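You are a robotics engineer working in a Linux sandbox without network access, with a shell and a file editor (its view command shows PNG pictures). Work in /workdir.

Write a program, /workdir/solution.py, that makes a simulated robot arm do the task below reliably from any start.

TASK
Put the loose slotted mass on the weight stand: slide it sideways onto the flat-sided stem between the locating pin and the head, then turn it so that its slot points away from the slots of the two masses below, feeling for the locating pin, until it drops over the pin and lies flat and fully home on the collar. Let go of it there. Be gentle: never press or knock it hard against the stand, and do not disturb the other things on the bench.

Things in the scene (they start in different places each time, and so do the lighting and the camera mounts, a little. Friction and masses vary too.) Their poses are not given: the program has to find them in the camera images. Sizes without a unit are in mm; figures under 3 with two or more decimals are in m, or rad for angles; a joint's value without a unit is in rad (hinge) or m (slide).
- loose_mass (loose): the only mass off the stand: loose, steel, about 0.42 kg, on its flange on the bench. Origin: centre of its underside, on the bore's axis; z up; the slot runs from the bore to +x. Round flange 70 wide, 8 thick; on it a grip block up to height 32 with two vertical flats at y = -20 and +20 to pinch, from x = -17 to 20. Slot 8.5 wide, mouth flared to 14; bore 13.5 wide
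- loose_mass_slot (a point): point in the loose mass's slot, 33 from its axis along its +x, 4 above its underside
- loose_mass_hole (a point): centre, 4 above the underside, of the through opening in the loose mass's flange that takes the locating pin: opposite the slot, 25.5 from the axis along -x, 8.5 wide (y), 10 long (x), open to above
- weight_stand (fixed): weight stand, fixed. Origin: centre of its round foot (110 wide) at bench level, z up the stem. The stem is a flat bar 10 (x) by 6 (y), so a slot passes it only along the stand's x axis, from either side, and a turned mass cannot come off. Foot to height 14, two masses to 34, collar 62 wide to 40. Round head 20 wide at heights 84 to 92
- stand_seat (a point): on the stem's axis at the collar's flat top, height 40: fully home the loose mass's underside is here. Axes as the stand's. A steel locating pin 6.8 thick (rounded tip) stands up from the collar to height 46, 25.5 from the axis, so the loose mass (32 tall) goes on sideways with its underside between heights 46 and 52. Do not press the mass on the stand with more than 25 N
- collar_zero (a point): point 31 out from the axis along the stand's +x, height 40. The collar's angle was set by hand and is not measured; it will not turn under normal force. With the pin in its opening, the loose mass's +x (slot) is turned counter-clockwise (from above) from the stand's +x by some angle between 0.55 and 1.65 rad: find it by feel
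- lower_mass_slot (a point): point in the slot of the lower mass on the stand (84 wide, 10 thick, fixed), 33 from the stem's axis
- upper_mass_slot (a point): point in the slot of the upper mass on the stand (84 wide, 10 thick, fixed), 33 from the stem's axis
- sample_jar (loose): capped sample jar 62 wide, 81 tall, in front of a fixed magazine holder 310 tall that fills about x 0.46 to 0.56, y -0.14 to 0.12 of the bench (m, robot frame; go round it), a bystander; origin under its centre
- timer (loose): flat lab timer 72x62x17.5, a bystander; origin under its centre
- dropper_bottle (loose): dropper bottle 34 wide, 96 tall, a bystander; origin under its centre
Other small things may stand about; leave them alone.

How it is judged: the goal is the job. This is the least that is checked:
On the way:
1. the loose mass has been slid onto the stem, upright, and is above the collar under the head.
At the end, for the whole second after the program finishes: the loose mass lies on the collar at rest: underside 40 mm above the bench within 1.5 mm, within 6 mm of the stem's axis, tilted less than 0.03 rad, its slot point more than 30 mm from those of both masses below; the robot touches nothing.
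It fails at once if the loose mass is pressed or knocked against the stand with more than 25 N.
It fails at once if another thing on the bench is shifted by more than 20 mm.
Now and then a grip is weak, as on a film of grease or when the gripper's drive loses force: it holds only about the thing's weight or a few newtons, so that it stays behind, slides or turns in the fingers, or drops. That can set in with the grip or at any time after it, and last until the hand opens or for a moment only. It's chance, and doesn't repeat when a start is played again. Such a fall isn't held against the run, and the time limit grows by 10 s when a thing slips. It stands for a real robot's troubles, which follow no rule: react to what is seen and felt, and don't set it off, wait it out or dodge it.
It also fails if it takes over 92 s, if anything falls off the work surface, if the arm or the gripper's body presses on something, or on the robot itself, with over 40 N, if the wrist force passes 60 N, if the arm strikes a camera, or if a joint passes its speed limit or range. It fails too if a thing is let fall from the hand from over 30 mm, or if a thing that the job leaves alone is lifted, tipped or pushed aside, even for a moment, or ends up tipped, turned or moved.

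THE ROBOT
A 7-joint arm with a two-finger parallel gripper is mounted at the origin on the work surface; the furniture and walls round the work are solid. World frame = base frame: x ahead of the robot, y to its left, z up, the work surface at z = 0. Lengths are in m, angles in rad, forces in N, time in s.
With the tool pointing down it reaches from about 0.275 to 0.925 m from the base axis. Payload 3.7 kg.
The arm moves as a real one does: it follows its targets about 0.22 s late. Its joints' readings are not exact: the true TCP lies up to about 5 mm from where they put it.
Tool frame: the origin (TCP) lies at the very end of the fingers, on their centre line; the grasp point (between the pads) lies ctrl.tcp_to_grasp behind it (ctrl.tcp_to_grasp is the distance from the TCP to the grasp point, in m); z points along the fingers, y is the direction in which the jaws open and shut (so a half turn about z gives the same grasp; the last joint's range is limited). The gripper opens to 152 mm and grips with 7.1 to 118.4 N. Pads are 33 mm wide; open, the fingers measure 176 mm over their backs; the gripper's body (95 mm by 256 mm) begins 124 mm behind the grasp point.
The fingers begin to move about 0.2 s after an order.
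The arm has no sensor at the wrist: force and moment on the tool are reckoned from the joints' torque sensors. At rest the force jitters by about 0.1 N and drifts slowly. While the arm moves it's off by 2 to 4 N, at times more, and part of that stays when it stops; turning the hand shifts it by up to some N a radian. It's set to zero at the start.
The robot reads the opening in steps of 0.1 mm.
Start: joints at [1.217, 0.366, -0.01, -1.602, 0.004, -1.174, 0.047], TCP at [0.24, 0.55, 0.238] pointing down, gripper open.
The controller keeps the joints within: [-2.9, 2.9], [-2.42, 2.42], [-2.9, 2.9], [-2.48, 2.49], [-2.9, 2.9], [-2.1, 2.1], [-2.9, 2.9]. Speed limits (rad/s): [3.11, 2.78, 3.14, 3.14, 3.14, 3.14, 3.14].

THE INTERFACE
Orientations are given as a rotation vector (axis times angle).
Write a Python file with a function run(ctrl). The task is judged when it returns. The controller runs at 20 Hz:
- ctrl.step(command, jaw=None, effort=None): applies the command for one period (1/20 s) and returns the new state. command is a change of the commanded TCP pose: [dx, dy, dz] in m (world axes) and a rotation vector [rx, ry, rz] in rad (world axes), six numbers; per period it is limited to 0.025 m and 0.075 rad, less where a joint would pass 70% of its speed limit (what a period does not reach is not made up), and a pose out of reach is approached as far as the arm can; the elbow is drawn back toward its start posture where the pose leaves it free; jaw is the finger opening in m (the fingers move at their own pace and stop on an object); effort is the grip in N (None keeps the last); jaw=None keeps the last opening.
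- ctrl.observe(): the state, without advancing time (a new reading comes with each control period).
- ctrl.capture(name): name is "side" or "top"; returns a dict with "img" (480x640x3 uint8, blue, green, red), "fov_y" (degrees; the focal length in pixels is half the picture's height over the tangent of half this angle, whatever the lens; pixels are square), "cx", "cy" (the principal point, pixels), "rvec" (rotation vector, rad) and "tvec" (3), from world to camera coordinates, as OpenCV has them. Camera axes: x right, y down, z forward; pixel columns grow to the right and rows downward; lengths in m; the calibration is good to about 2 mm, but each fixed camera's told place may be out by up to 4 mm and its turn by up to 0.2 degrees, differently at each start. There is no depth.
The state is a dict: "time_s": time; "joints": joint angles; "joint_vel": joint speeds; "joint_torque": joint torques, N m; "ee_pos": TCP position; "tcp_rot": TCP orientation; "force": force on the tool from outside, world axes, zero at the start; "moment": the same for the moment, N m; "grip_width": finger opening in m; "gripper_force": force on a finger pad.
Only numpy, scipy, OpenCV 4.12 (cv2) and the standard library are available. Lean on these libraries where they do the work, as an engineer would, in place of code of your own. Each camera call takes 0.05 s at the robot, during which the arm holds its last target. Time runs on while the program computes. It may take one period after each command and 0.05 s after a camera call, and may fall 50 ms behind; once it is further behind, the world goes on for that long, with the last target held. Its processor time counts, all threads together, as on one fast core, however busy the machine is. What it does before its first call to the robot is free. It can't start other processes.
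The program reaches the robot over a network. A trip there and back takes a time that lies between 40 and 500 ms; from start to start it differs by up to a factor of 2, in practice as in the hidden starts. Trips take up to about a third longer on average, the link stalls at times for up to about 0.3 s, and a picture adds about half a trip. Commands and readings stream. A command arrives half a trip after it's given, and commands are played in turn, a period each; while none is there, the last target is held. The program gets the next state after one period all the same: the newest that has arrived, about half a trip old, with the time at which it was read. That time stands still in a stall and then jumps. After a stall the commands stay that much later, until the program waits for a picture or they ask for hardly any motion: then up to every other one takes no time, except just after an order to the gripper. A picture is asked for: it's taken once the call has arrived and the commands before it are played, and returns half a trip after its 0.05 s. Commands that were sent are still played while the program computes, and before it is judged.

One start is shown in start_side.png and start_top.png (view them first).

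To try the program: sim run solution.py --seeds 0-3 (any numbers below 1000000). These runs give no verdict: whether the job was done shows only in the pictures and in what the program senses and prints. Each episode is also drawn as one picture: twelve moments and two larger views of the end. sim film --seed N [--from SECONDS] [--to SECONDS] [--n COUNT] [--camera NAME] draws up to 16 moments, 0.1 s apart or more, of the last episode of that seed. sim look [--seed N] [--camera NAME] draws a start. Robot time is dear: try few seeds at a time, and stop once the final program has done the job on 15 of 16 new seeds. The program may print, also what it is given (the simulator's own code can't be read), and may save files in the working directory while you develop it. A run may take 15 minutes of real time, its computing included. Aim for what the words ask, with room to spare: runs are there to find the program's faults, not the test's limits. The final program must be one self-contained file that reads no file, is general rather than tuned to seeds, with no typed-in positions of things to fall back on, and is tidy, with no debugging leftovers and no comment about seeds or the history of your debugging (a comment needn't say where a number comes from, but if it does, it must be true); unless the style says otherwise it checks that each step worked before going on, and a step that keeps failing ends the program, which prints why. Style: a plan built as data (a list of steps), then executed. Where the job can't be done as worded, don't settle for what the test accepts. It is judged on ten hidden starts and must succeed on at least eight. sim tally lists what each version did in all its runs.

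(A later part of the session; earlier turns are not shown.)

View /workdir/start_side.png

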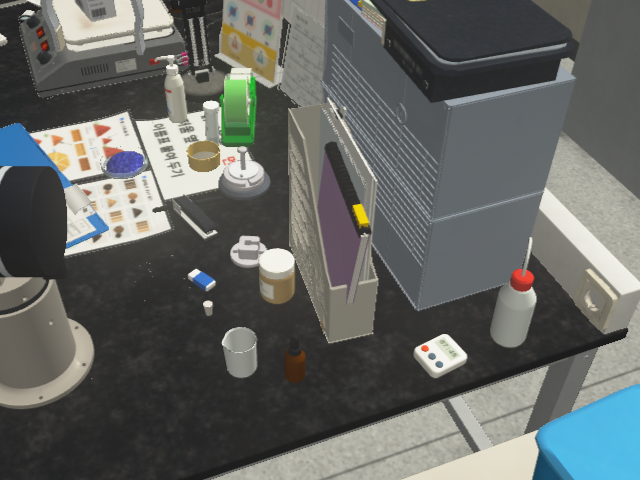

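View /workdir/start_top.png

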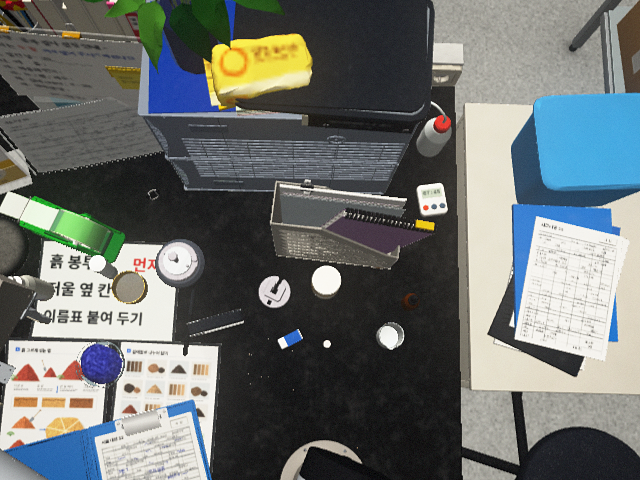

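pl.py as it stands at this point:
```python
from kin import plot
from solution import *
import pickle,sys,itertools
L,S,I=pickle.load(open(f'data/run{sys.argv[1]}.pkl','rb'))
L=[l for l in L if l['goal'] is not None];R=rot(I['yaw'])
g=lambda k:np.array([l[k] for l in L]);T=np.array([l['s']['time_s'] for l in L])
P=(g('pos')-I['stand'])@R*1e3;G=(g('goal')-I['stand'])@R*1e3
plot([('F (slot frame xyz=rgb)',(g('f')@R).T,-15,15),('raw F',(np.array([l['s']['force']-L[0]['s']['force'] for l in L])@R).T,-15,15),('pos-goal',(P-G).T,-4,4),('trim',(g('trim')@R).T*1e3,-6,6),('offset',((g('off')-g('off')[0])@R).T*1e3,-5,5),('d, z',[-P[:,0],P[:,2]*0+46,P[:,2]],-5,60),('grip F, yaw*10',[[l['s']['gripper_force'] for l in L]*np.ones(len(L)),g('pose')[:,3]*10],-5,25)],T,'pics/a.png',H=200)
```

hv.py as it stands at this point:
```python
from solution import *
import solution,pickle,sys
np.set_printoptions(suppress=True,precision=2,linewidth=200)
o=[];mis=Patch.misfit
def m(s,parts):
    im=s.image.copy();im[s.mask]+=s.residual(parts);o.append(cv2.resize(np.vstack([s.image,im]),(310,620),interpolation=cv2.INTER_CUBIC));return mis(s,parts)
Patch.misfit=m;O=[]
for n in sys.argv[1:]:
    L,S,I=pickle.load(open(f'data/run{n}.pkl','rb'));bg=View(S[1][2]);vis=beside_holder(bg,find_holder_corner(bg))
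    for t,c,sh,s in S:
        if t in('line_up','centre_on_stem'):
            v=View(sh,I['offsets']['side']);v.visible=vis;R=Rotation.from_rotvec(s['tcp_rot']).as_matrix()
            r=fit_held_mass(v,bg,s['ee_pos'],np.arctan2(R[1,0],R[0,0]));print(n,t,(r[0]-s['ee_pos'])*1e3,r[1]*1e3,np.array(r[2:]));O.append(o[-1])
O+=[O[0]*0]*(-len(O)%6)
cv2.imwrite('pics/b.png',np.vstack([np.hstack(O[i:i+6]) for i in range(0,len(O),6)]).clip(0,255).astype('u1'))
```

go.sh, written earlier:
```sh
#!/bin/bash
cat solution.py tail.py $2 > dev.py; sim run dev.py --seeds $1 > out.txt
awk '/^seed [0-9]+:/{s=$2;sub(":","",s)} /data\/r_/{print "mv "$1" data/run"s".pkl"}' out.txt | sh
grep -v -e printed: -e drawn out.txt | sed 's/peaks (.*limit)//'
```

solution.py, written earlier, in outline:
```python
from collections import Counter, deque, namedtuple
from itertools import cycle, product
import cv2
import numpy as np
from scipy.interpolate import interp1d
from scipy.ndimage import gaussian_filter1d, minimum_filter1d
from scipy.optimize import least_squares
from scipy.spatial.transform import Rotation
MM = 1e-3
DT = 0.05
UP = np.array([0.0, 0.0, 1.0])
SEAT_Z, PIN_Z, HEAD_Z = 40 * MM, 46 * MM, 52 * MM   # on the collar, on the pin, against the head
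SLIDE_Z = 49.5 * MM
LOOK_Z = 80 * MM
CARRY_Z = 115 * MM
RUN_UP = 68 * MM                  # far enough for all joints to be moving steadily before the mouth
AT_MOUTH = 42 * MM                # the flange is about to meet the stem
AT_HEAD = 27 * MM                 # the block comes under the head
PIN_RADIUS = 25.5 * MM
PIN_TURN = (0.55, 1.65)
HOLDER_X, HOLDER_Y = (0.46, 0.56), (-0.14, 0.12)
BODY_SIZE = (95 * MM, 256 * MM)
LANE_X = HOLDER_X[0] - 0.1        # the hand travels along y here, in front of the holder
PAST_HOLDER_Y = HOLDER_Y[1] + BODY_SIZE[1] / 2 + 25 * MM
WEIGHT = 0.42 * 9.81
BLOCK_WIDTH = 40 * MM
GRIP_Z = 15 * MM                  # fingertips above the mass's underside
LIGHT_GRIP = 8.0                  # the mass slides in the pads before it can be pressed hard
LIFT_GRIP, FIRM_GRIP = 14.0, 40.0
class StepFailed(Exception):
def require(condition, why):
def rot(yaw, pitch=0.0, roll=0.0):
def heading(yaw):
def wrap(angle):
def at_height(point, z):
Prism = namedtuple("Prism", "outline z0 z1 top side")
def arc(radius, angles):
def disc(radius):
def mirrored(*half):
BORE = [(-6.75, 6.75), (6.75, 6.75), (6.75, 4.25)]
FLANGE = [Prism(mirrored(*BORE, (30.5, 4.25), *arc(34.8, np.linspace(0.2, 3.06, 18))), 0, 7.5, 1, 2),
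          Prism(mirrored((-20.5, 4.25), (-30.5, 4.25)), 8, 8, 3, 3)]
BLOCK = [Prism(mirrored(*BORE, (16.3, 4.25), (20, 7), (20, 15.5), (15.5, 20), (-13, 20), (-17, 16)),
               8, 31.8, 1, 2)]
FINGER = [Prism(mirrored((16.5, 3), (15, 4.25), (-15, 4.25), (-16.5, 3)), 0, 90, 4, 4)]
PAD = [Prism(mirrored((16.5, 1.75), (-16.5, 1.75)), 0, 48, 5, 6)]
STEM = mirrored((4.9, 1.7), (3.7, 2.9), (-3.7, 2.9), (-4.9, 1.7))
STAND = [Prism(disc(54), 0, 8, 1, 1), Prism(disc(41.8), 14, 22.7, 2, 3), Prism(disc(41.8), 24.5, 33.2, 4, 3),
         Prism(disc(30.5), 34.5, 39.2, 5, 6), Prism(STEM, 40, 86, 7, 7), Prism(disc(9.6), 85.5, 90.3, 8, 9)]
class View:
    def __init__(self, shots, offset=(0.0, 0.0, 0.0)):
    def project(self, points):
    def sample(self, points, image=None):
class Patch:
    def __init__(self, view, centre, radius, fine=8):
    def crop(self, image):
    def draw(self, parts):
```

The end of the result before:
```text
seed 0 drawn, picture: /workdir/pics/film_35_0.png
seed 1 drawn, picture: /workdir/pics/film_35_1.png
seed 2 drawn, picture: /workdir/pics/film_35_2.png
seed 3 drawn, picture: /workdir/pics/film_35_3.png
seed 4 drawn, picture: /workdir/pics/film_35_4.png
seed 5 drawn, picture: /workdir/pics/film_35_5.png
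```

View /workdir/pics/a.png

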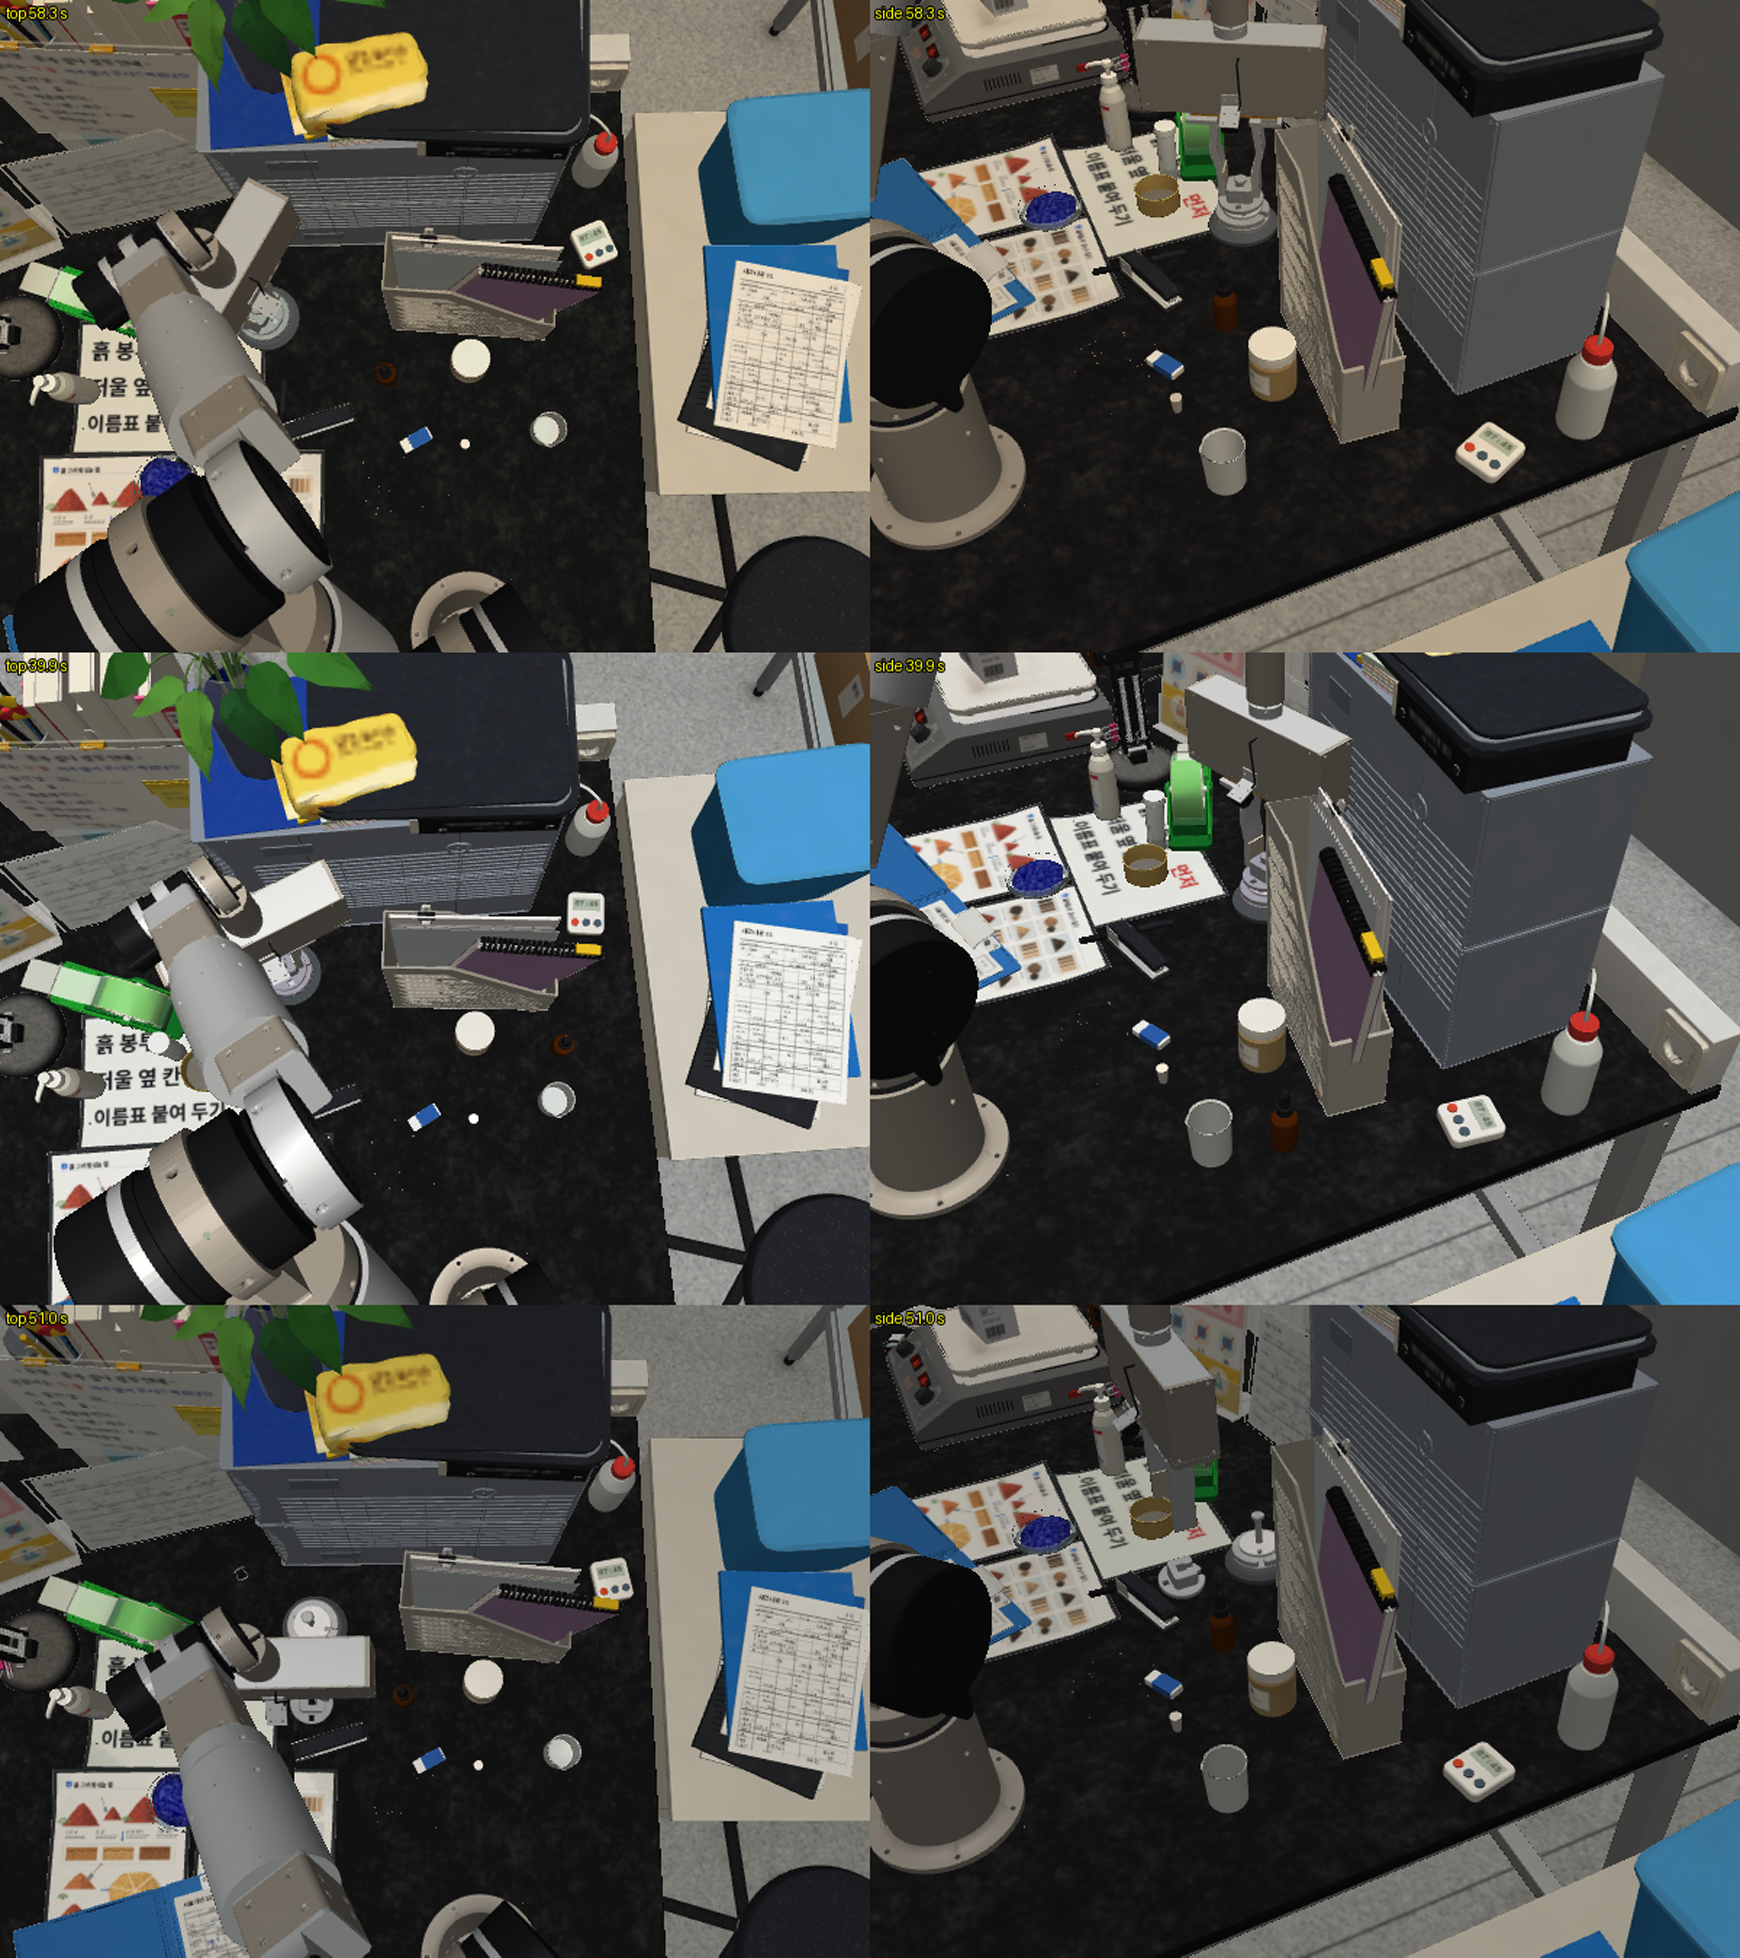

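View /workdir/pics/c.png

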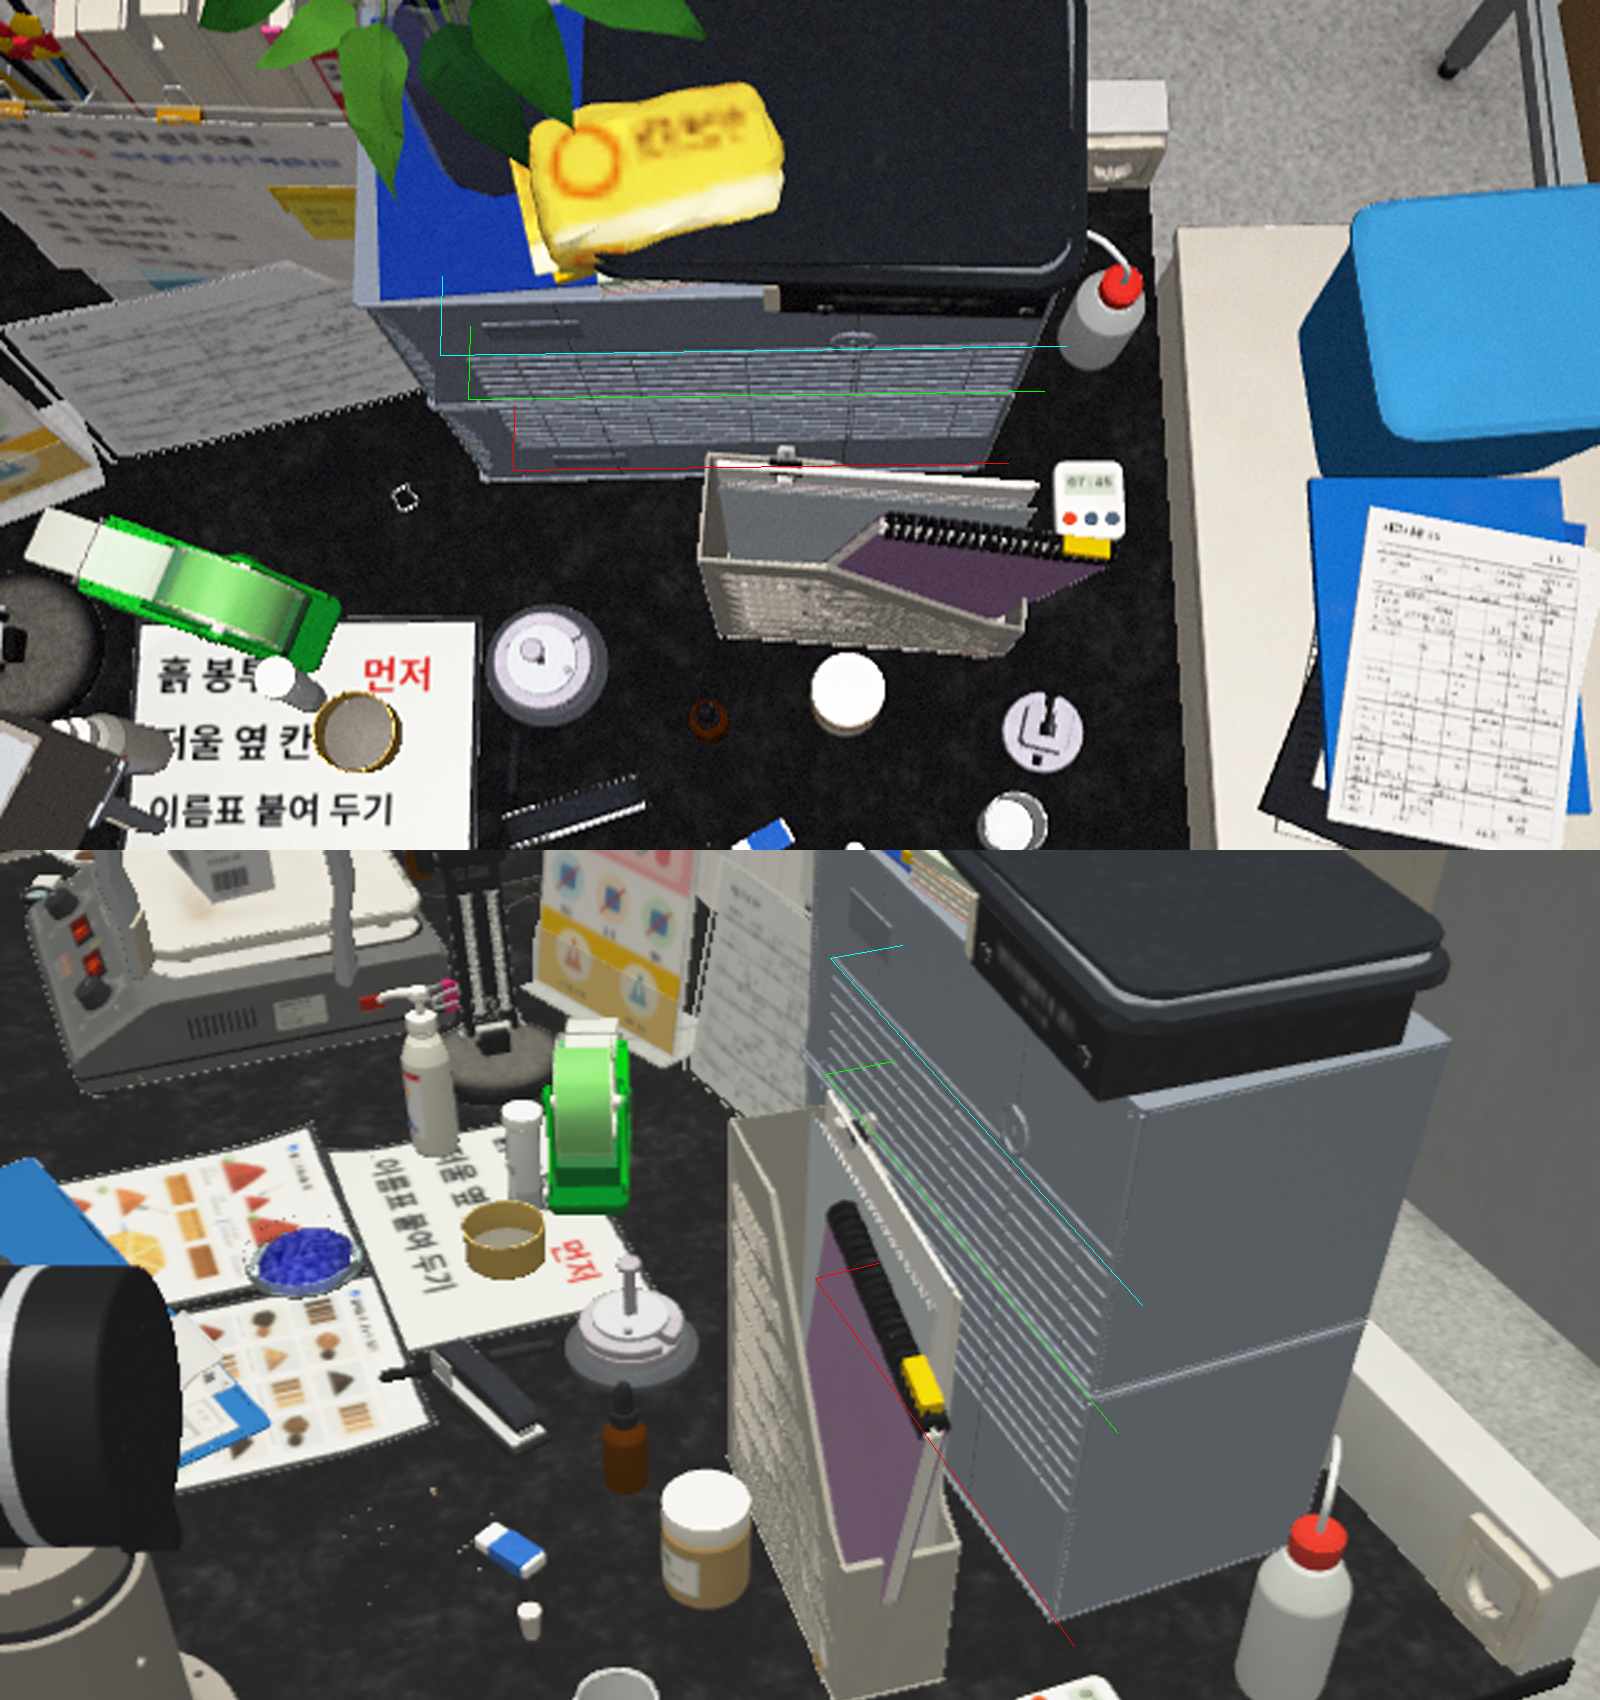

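```bash
cd /workdir; cat > t8.py <<'E'
from solution import *
import pickle,itertools
np.set_printoptions(suppress=True,precision=3,linewidth=220)
for n in (0,1,2):
    L,S,I=pickle.load(open(f'data/run{n}.pkl','rb'));m=None
    for t,c,sh,s in S[2:]:
        v=View(sh,I['offsets'][c])
        if c=='top': m=spot_mass(v)
        if t in('find_mass','square_up'): print(n,t,c,min((fit_mass(v,[*m[:2],y]) for y in (m[2],0)),key=lambda k:k[1]))
    for t,g in itertools.groupby(L,lambda l:l['tag']):
        g=[l for l in g if l['s']['gripper_force']>1]
        if t in('square_up','grasp'): print(t,g[0]['pose'],g[-1]['pose'][3].round(2),np.round([l['s']['grip_width']*1e3 for l in g][:40:3],1))
E
python3 t8.py; ./go.sh 3,5; python3 pl.py 3; cp pics/a.png pics/c.png; python3 pl.py 5; python3 hv.py 0 1 2 3 5
```

View /workdir/pics/b.png

View /workdir/pics/a.png

View /workdir/pics/c.png

```text
0 find_mass top (array([ 0.385, -0.166,  0.424]), np.float64(0.09882319238652049))
0 find_mass side (array([ 0.386, -0.165,  0.428]), np.float64(0.07869211009682124))
0 find_mass top (array([0.395, 0.271, 0.031]), np.float64(0.17670982683848133))
0 find_mass side (array([0.396, 0.274, 0.034]), np.float64(0.38414473700985036))
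0 find_mass top (array([0.395, 0.273, 0.024]), np.float64(0.17883101731467052))
0 find_mass side (array([0.396, 0.275, 0.036]), np.float64(0.40190701104834636))
grasp [ 0.386 -0.166  0.015  0.429] 0.0 [40.  39.9 39.9 39.9 39.9 39.9 39.9 39.8 39.8 39.8 39.8 39.8 39.8 39.8]
grasp [0.395 0.271 0.015 0.031] 0.03 [59.8 58. ]
grasp [0.395 0.273 0.015 0.024] 0.02 [58.1 58.1]
1 find_mass top (array([ 0.396, -0.191, -0.439]), np.float64(0.10243190082842396))
1 find_mass side (array([ 0.396, -0.191, -0.429]), np.float64(0.0931561489861064))
1 square_up side (array([ 0.396, -0.19 ,  0.031]), np.float64(0.10365033564929431))
square_up [ 0.396 -0.191  0.015 -0.14 ] 0.31 [45.4 45.4 45.4 45.4 45.4 45.4 45.4 45.4 45.4 45.4 45.4 45.4 45.4 45.4]
grasp [ 0.396 -0.19   0.015  0.036] 0.0 [39.9 39.9 39.9 39.9 39.9 39.9 39.9 39.8 39.8 39.8 39.8 39.8 39.8 39.8]
2 find_mass top (array([0.401, 0.134, 0.556]), np.float64(0.1067726264669071))
2 find_mass side (array([0.401, 0.132, 0.559]), np.float64(0.08919413194316786))
2 square_up side (array([ 0.4  ,  0.138, -0.008]), np.float64(0.08124388244480568))
square_up [0.401 0.133 0.015 0.14 ] -0.43 [47.2 47.2 47.2 47.2 47.2 47.2 47.2 47.3 47.4 47.4 47.4 47.4 47.4 47.4]
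grasp [ 0.4    0.138  0.015 -0.009] 0.0 [39.9 39.9 39.9 39.9 39.9 39.9 39.9 39.8 39.8 39.8 39.8 39.8 39.8 39.8]
seed 3: ran (65.61 s, 2.84 s of it while the program computed)
  : {'wrist_N': 23.18, 'joint_speed': 0.39}
      held: tips-tcp [4.55 1.99 0.  ] grip [ -5.97   0.   -16.49] pitch -0.000 misfit 0.14
    slide_on failed at 31.6 s: the mass does not slide onto the stem
    slide_on failed at 39.0 s: the mass does not slide onto the stem
      seated z 40.6 misfit 0.11
    The mass is seated on the collar.
    data/r_584086.pkl stand [460.03 264.87] yaw 0.01 seat 1.17 pivot [37.34 13.88 74.57]
    reach 6.1; square_up 12.8; grasp 18.6; carry 23.0; line_up 27.1; slide_on 31.6 Fxy 5.3 Fz -1.6..2.0 end [-33.01  -8.14  49.31] doff [-0.02  0.09  0.  ]
    back_off 34.5 Fxy 10.7 Fz -1.7..3.6 end [-46.07 -21.55  49.82] doff [-0.27  2.59  0.  ]
    slide_on 39.0 Fxy 6.7 Fz -1.5..1.6 end [-28.11 -13.24  49.39] doff [ 0.35 -0.73  0.  ]
    back_off 41.9 Fxy 7.5 Fz -0.9..2.6 end [-47.3   -1.44  49.38] doff [-0.26 -0.5   0.  ]
    slide_on 51.2 Fxy 0.2 Fz -1.6..2.0 end [-0.7 -0.  49.5] doff [0. 0. 0.]
    turn 57.3 Fxy 2.7 Fz -2.3..2.2 end [-0.32 -1.3  49.91] doff [0. 0. 0.]
    seat 60.9 Fxy 8.2 Fz -3.7..3.4 end [ 0.13  0.2  41.68] doff [ 0.49 -0.33  0.  ]
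    release 63.9 Fxy 1.3 Fz 2.2..5.2 end [  0.55   8.77 144.62] doff [0. 0. 0.]
seed 5: ran (48.14 s, 2.52 s of it while the program computed)
  : {'wrist_N': 19.61, 'joint_speed': 0.38}
      held: tips-tcp [3.7  8.21 0.  ] grip [ -3.86   0.   -14.76] pitch -0.001 misfit 0.16
    slide_on failed at 23.9 s: the mass does not slide onto the stem
    slide_on failed at 34.3 s: the mass does not slide onto the stem
    slide_on failed at 42.5 s: the mass does not slide onto the stem
    slide_on failed at 46.7 s: the mass does not slide onto the stem
    Giving up: slide_on keeps failing.
    data/r_371170.pkl stand [538.43 316.18] yaw 0.19 seat 0.95 pivot [ -71.14 -147.73  289.68]
    reach 6.1; grasp 11.2; carry 15.9; line_up 20.0; slide_on 23.9 Fxy 6.4 Fz -1.8..0.7 end [-36.51   1.16  49.29] doff [0.01 0.43 0.  ]
    back_off 26.8 Fxy 6.5 Fz -1.4..0.4 end [-52.89  -9.37  49.66] doff [-2.05  1.9   0.  ]
    slide_on 34.3 Fxy 8.9 Fz -2.4..2.0 end [-16.07  -3.87  49.53] doff [-0.21  1.12  0.  ]
    back_off 37.4 Fxy 17.1 Fz -1.9..4.3 end [-33.77  -6.    49.71] doff [-0.85  0.5  -1.37]
    slide_on 42.5 Fxy 5.5 Fz -1.6..1.7 end [-8.5  -1.7  49.27] doff [-0.04  0.22  0.  ]
    back_off 45.4 Fxy 13.7 Fz -3.3..3.3 end [-26.34  -4.24  49.73] doff [-0.37  1.41 -2.09]
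    slide_on 46.7 Fxy 7.4 Fz -1.6..0.0 end [-23.18  -3.48  52.34] doff [-0.2   1.07  0.  ]
2 run
0 line_up [ 7.67 13.34  0.  ] [ -6.45   0.   -21.35] [0.01 0.14]
1 line_up [2.52 2.94 0.  ] [ -4.76   0.   -13.93] [0.01 0.22]
2 line_up [5.63 9.82 0.  ] [ -6.55   0.   -16.15] [-0.01  0.12]
2 centre_on_stem [ 9.38 19.09  0.  ] [ -6.53   0.   -25.04] [-0.03  0.17]
3 line_up [4.55 1.99 0.  ] [ -5.97   0.   -16.49] [-0.    0.14]
5 line_up [3.7  8.21 0.  ] [ -3.86   0.   -14.76] [-0.    0.16]
```

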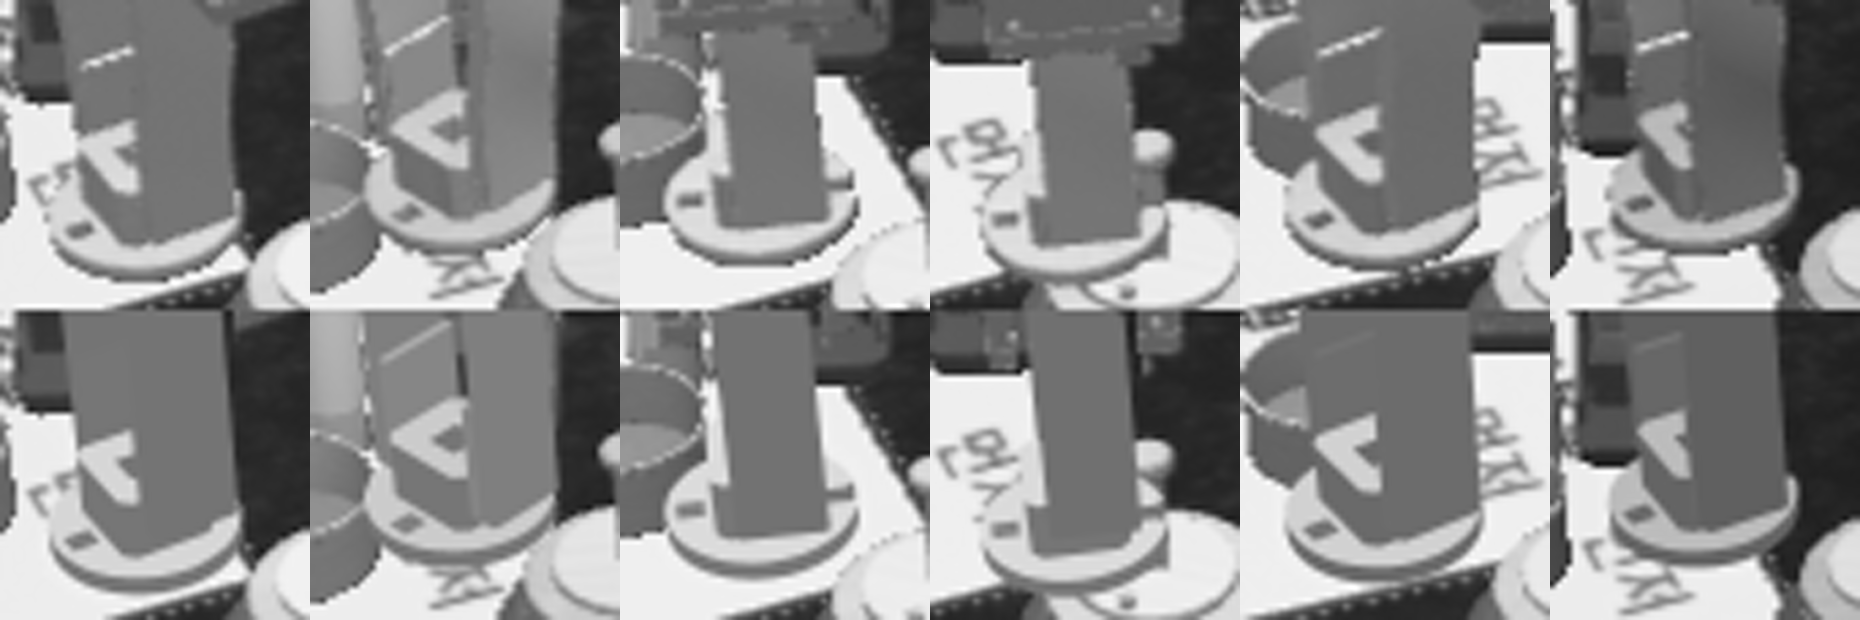

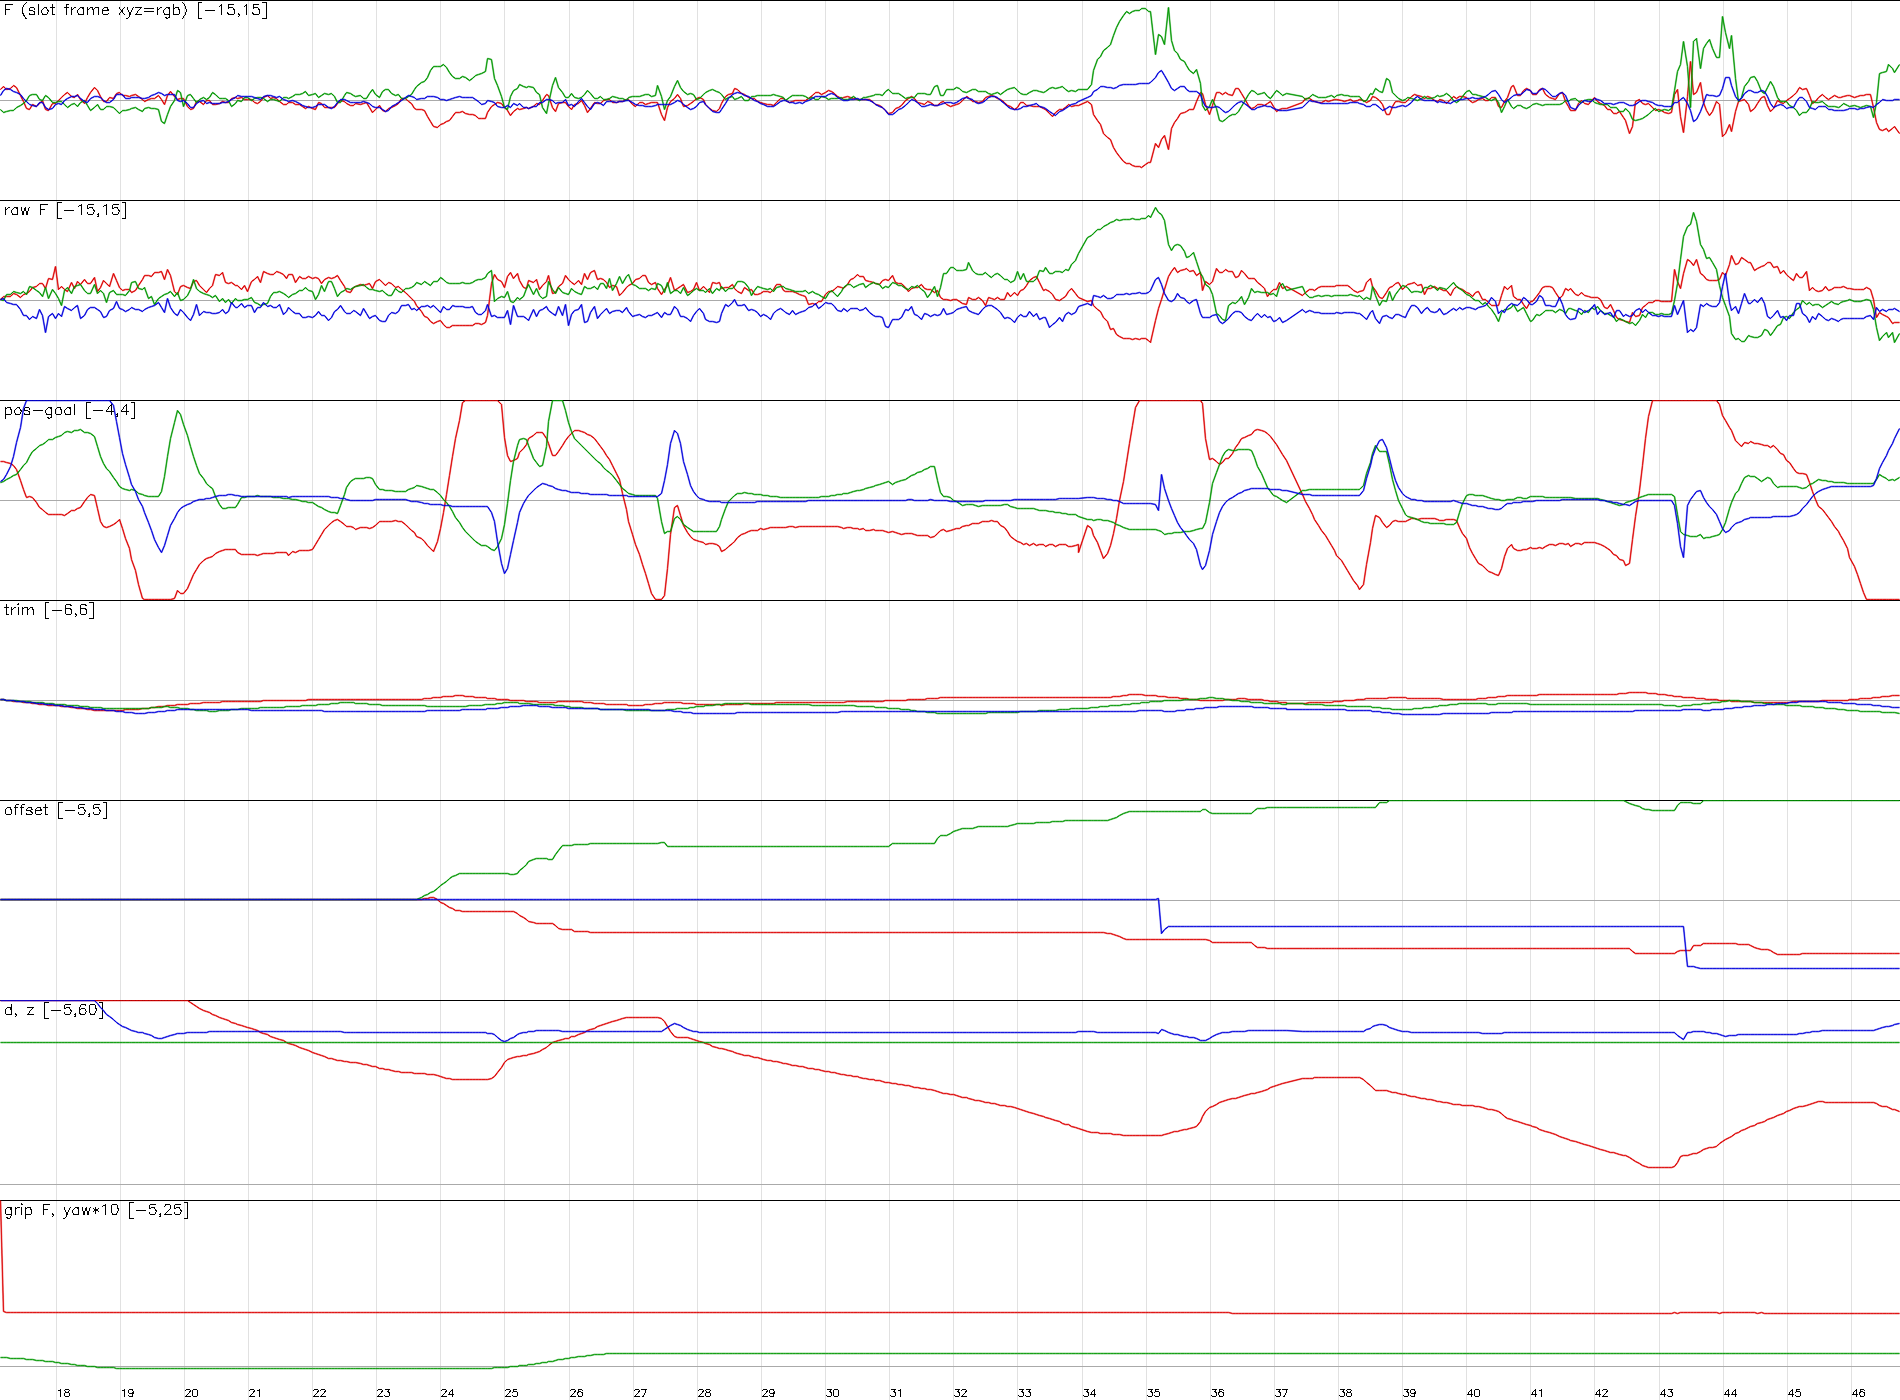

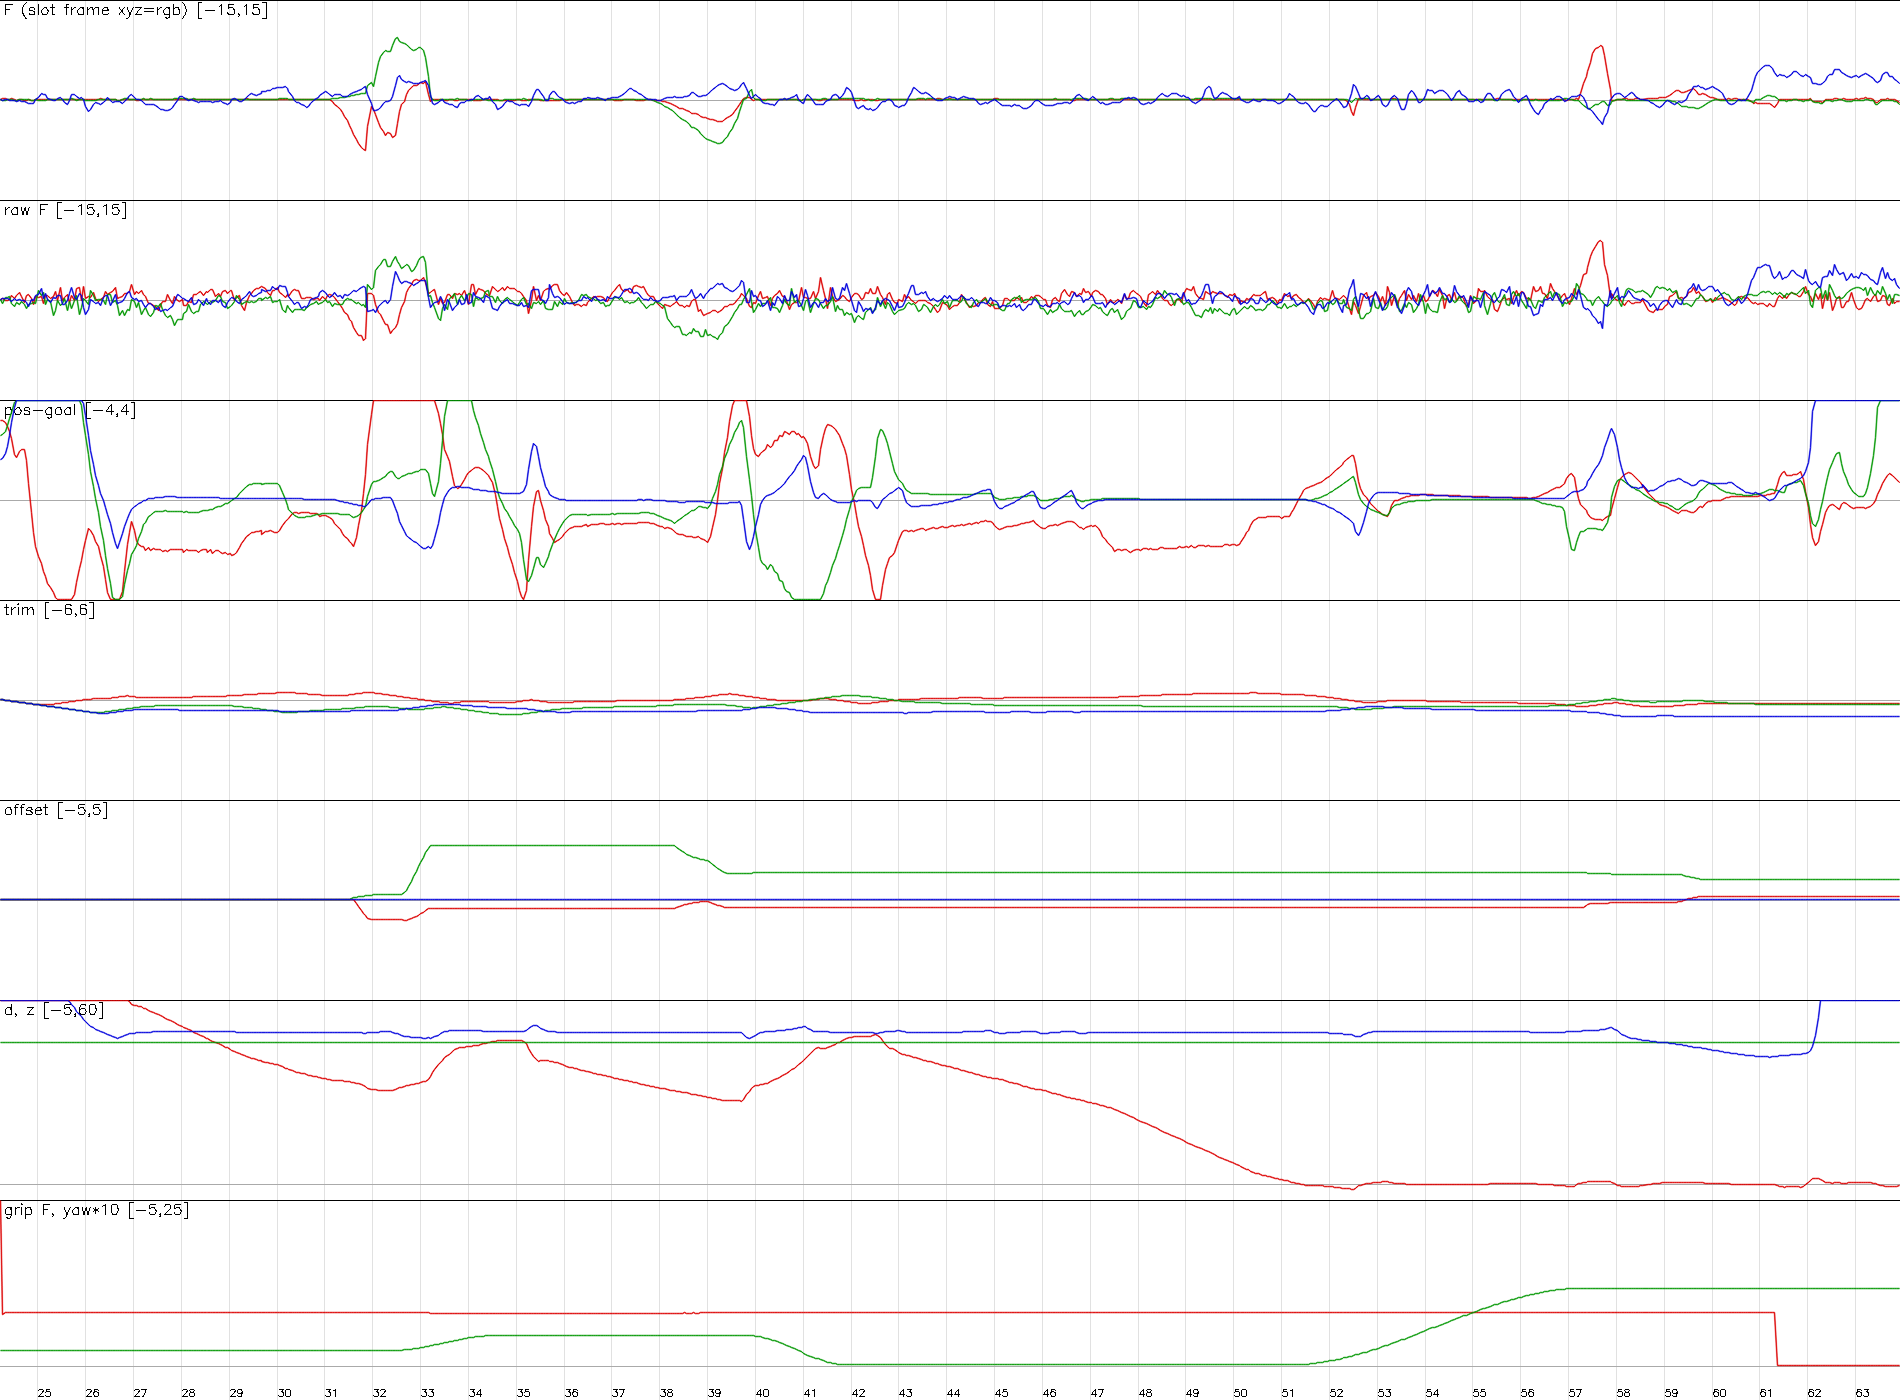

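```bash
cd /workdir; cat > t9.py <<'E'
from solution import *
import pickle
log,sh=pickle.load(open('data/e2.pkl','rb'));o=[]
for k in 'eg':
    v=View(sh[k]['top']);p=Patch(v,sh[k]['s']['ee_pos'],45);o.append(cv2.resize(p.crop(sh[k]['top'][0]['img']),(720,720),interpolation=cv2.INTER_CUBIC))
r=[]
for i in (5,4,9,10,3,1):
    d=pickle.load(open(f'data/s{i}.pkl','rb'));top,side=View(d['top']),View(d['side']);side.visible=beside_holder(side,find_holder_corner(side))
    ss=fit_stand(side,spot_stand(top));p=Patch(side,ss+.048*UP,30);sc=[(STAND,ss,np.eye(3))];p.focus(sc,2);e=p.image*0+128;e[p.mask]+=2*p.residual(sc)
    r.append(cv2.resize(np.vstack([p.image,e]).clip(0,255).astype('u1'),(240,480),interpolation=0))
cv2.imwrite('pics/a.png',np.vstack([np.hstack(o),cv2.cvtColor(np.hstack(r),8)]))
for n in(0,1,2,3,5):
    L=pickle.load(open(f'data/run{n}.pkl','rb'))[0];print(n,np.round([l['s']['ee_pos'][2]*1e3 for l in L if l['tag']=='grasp' and l['s']['gripper_force']>1][:18:2],1))
E
python3 t9.py
```

View /workdir/pics/a.png

```text
0 [15.4 15.3 15.3 15.2 15.1 15.  14.9 14.9 14.9]
1 [15.8 15.8 15.8 15.8 15.8 15.8 15.8 15.8 15.8]
2 [15.6 15.6 15.6 15.6 15.6 15.6 15.6 15.6 15.7]
3 [15.7 15.6 15.6 15.6 15.6 15.6 15.6 15.7 16. ]
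5 [14.6 14.4 14.2 14.  13.7 13.5 13.3 13.7 16.3]
```

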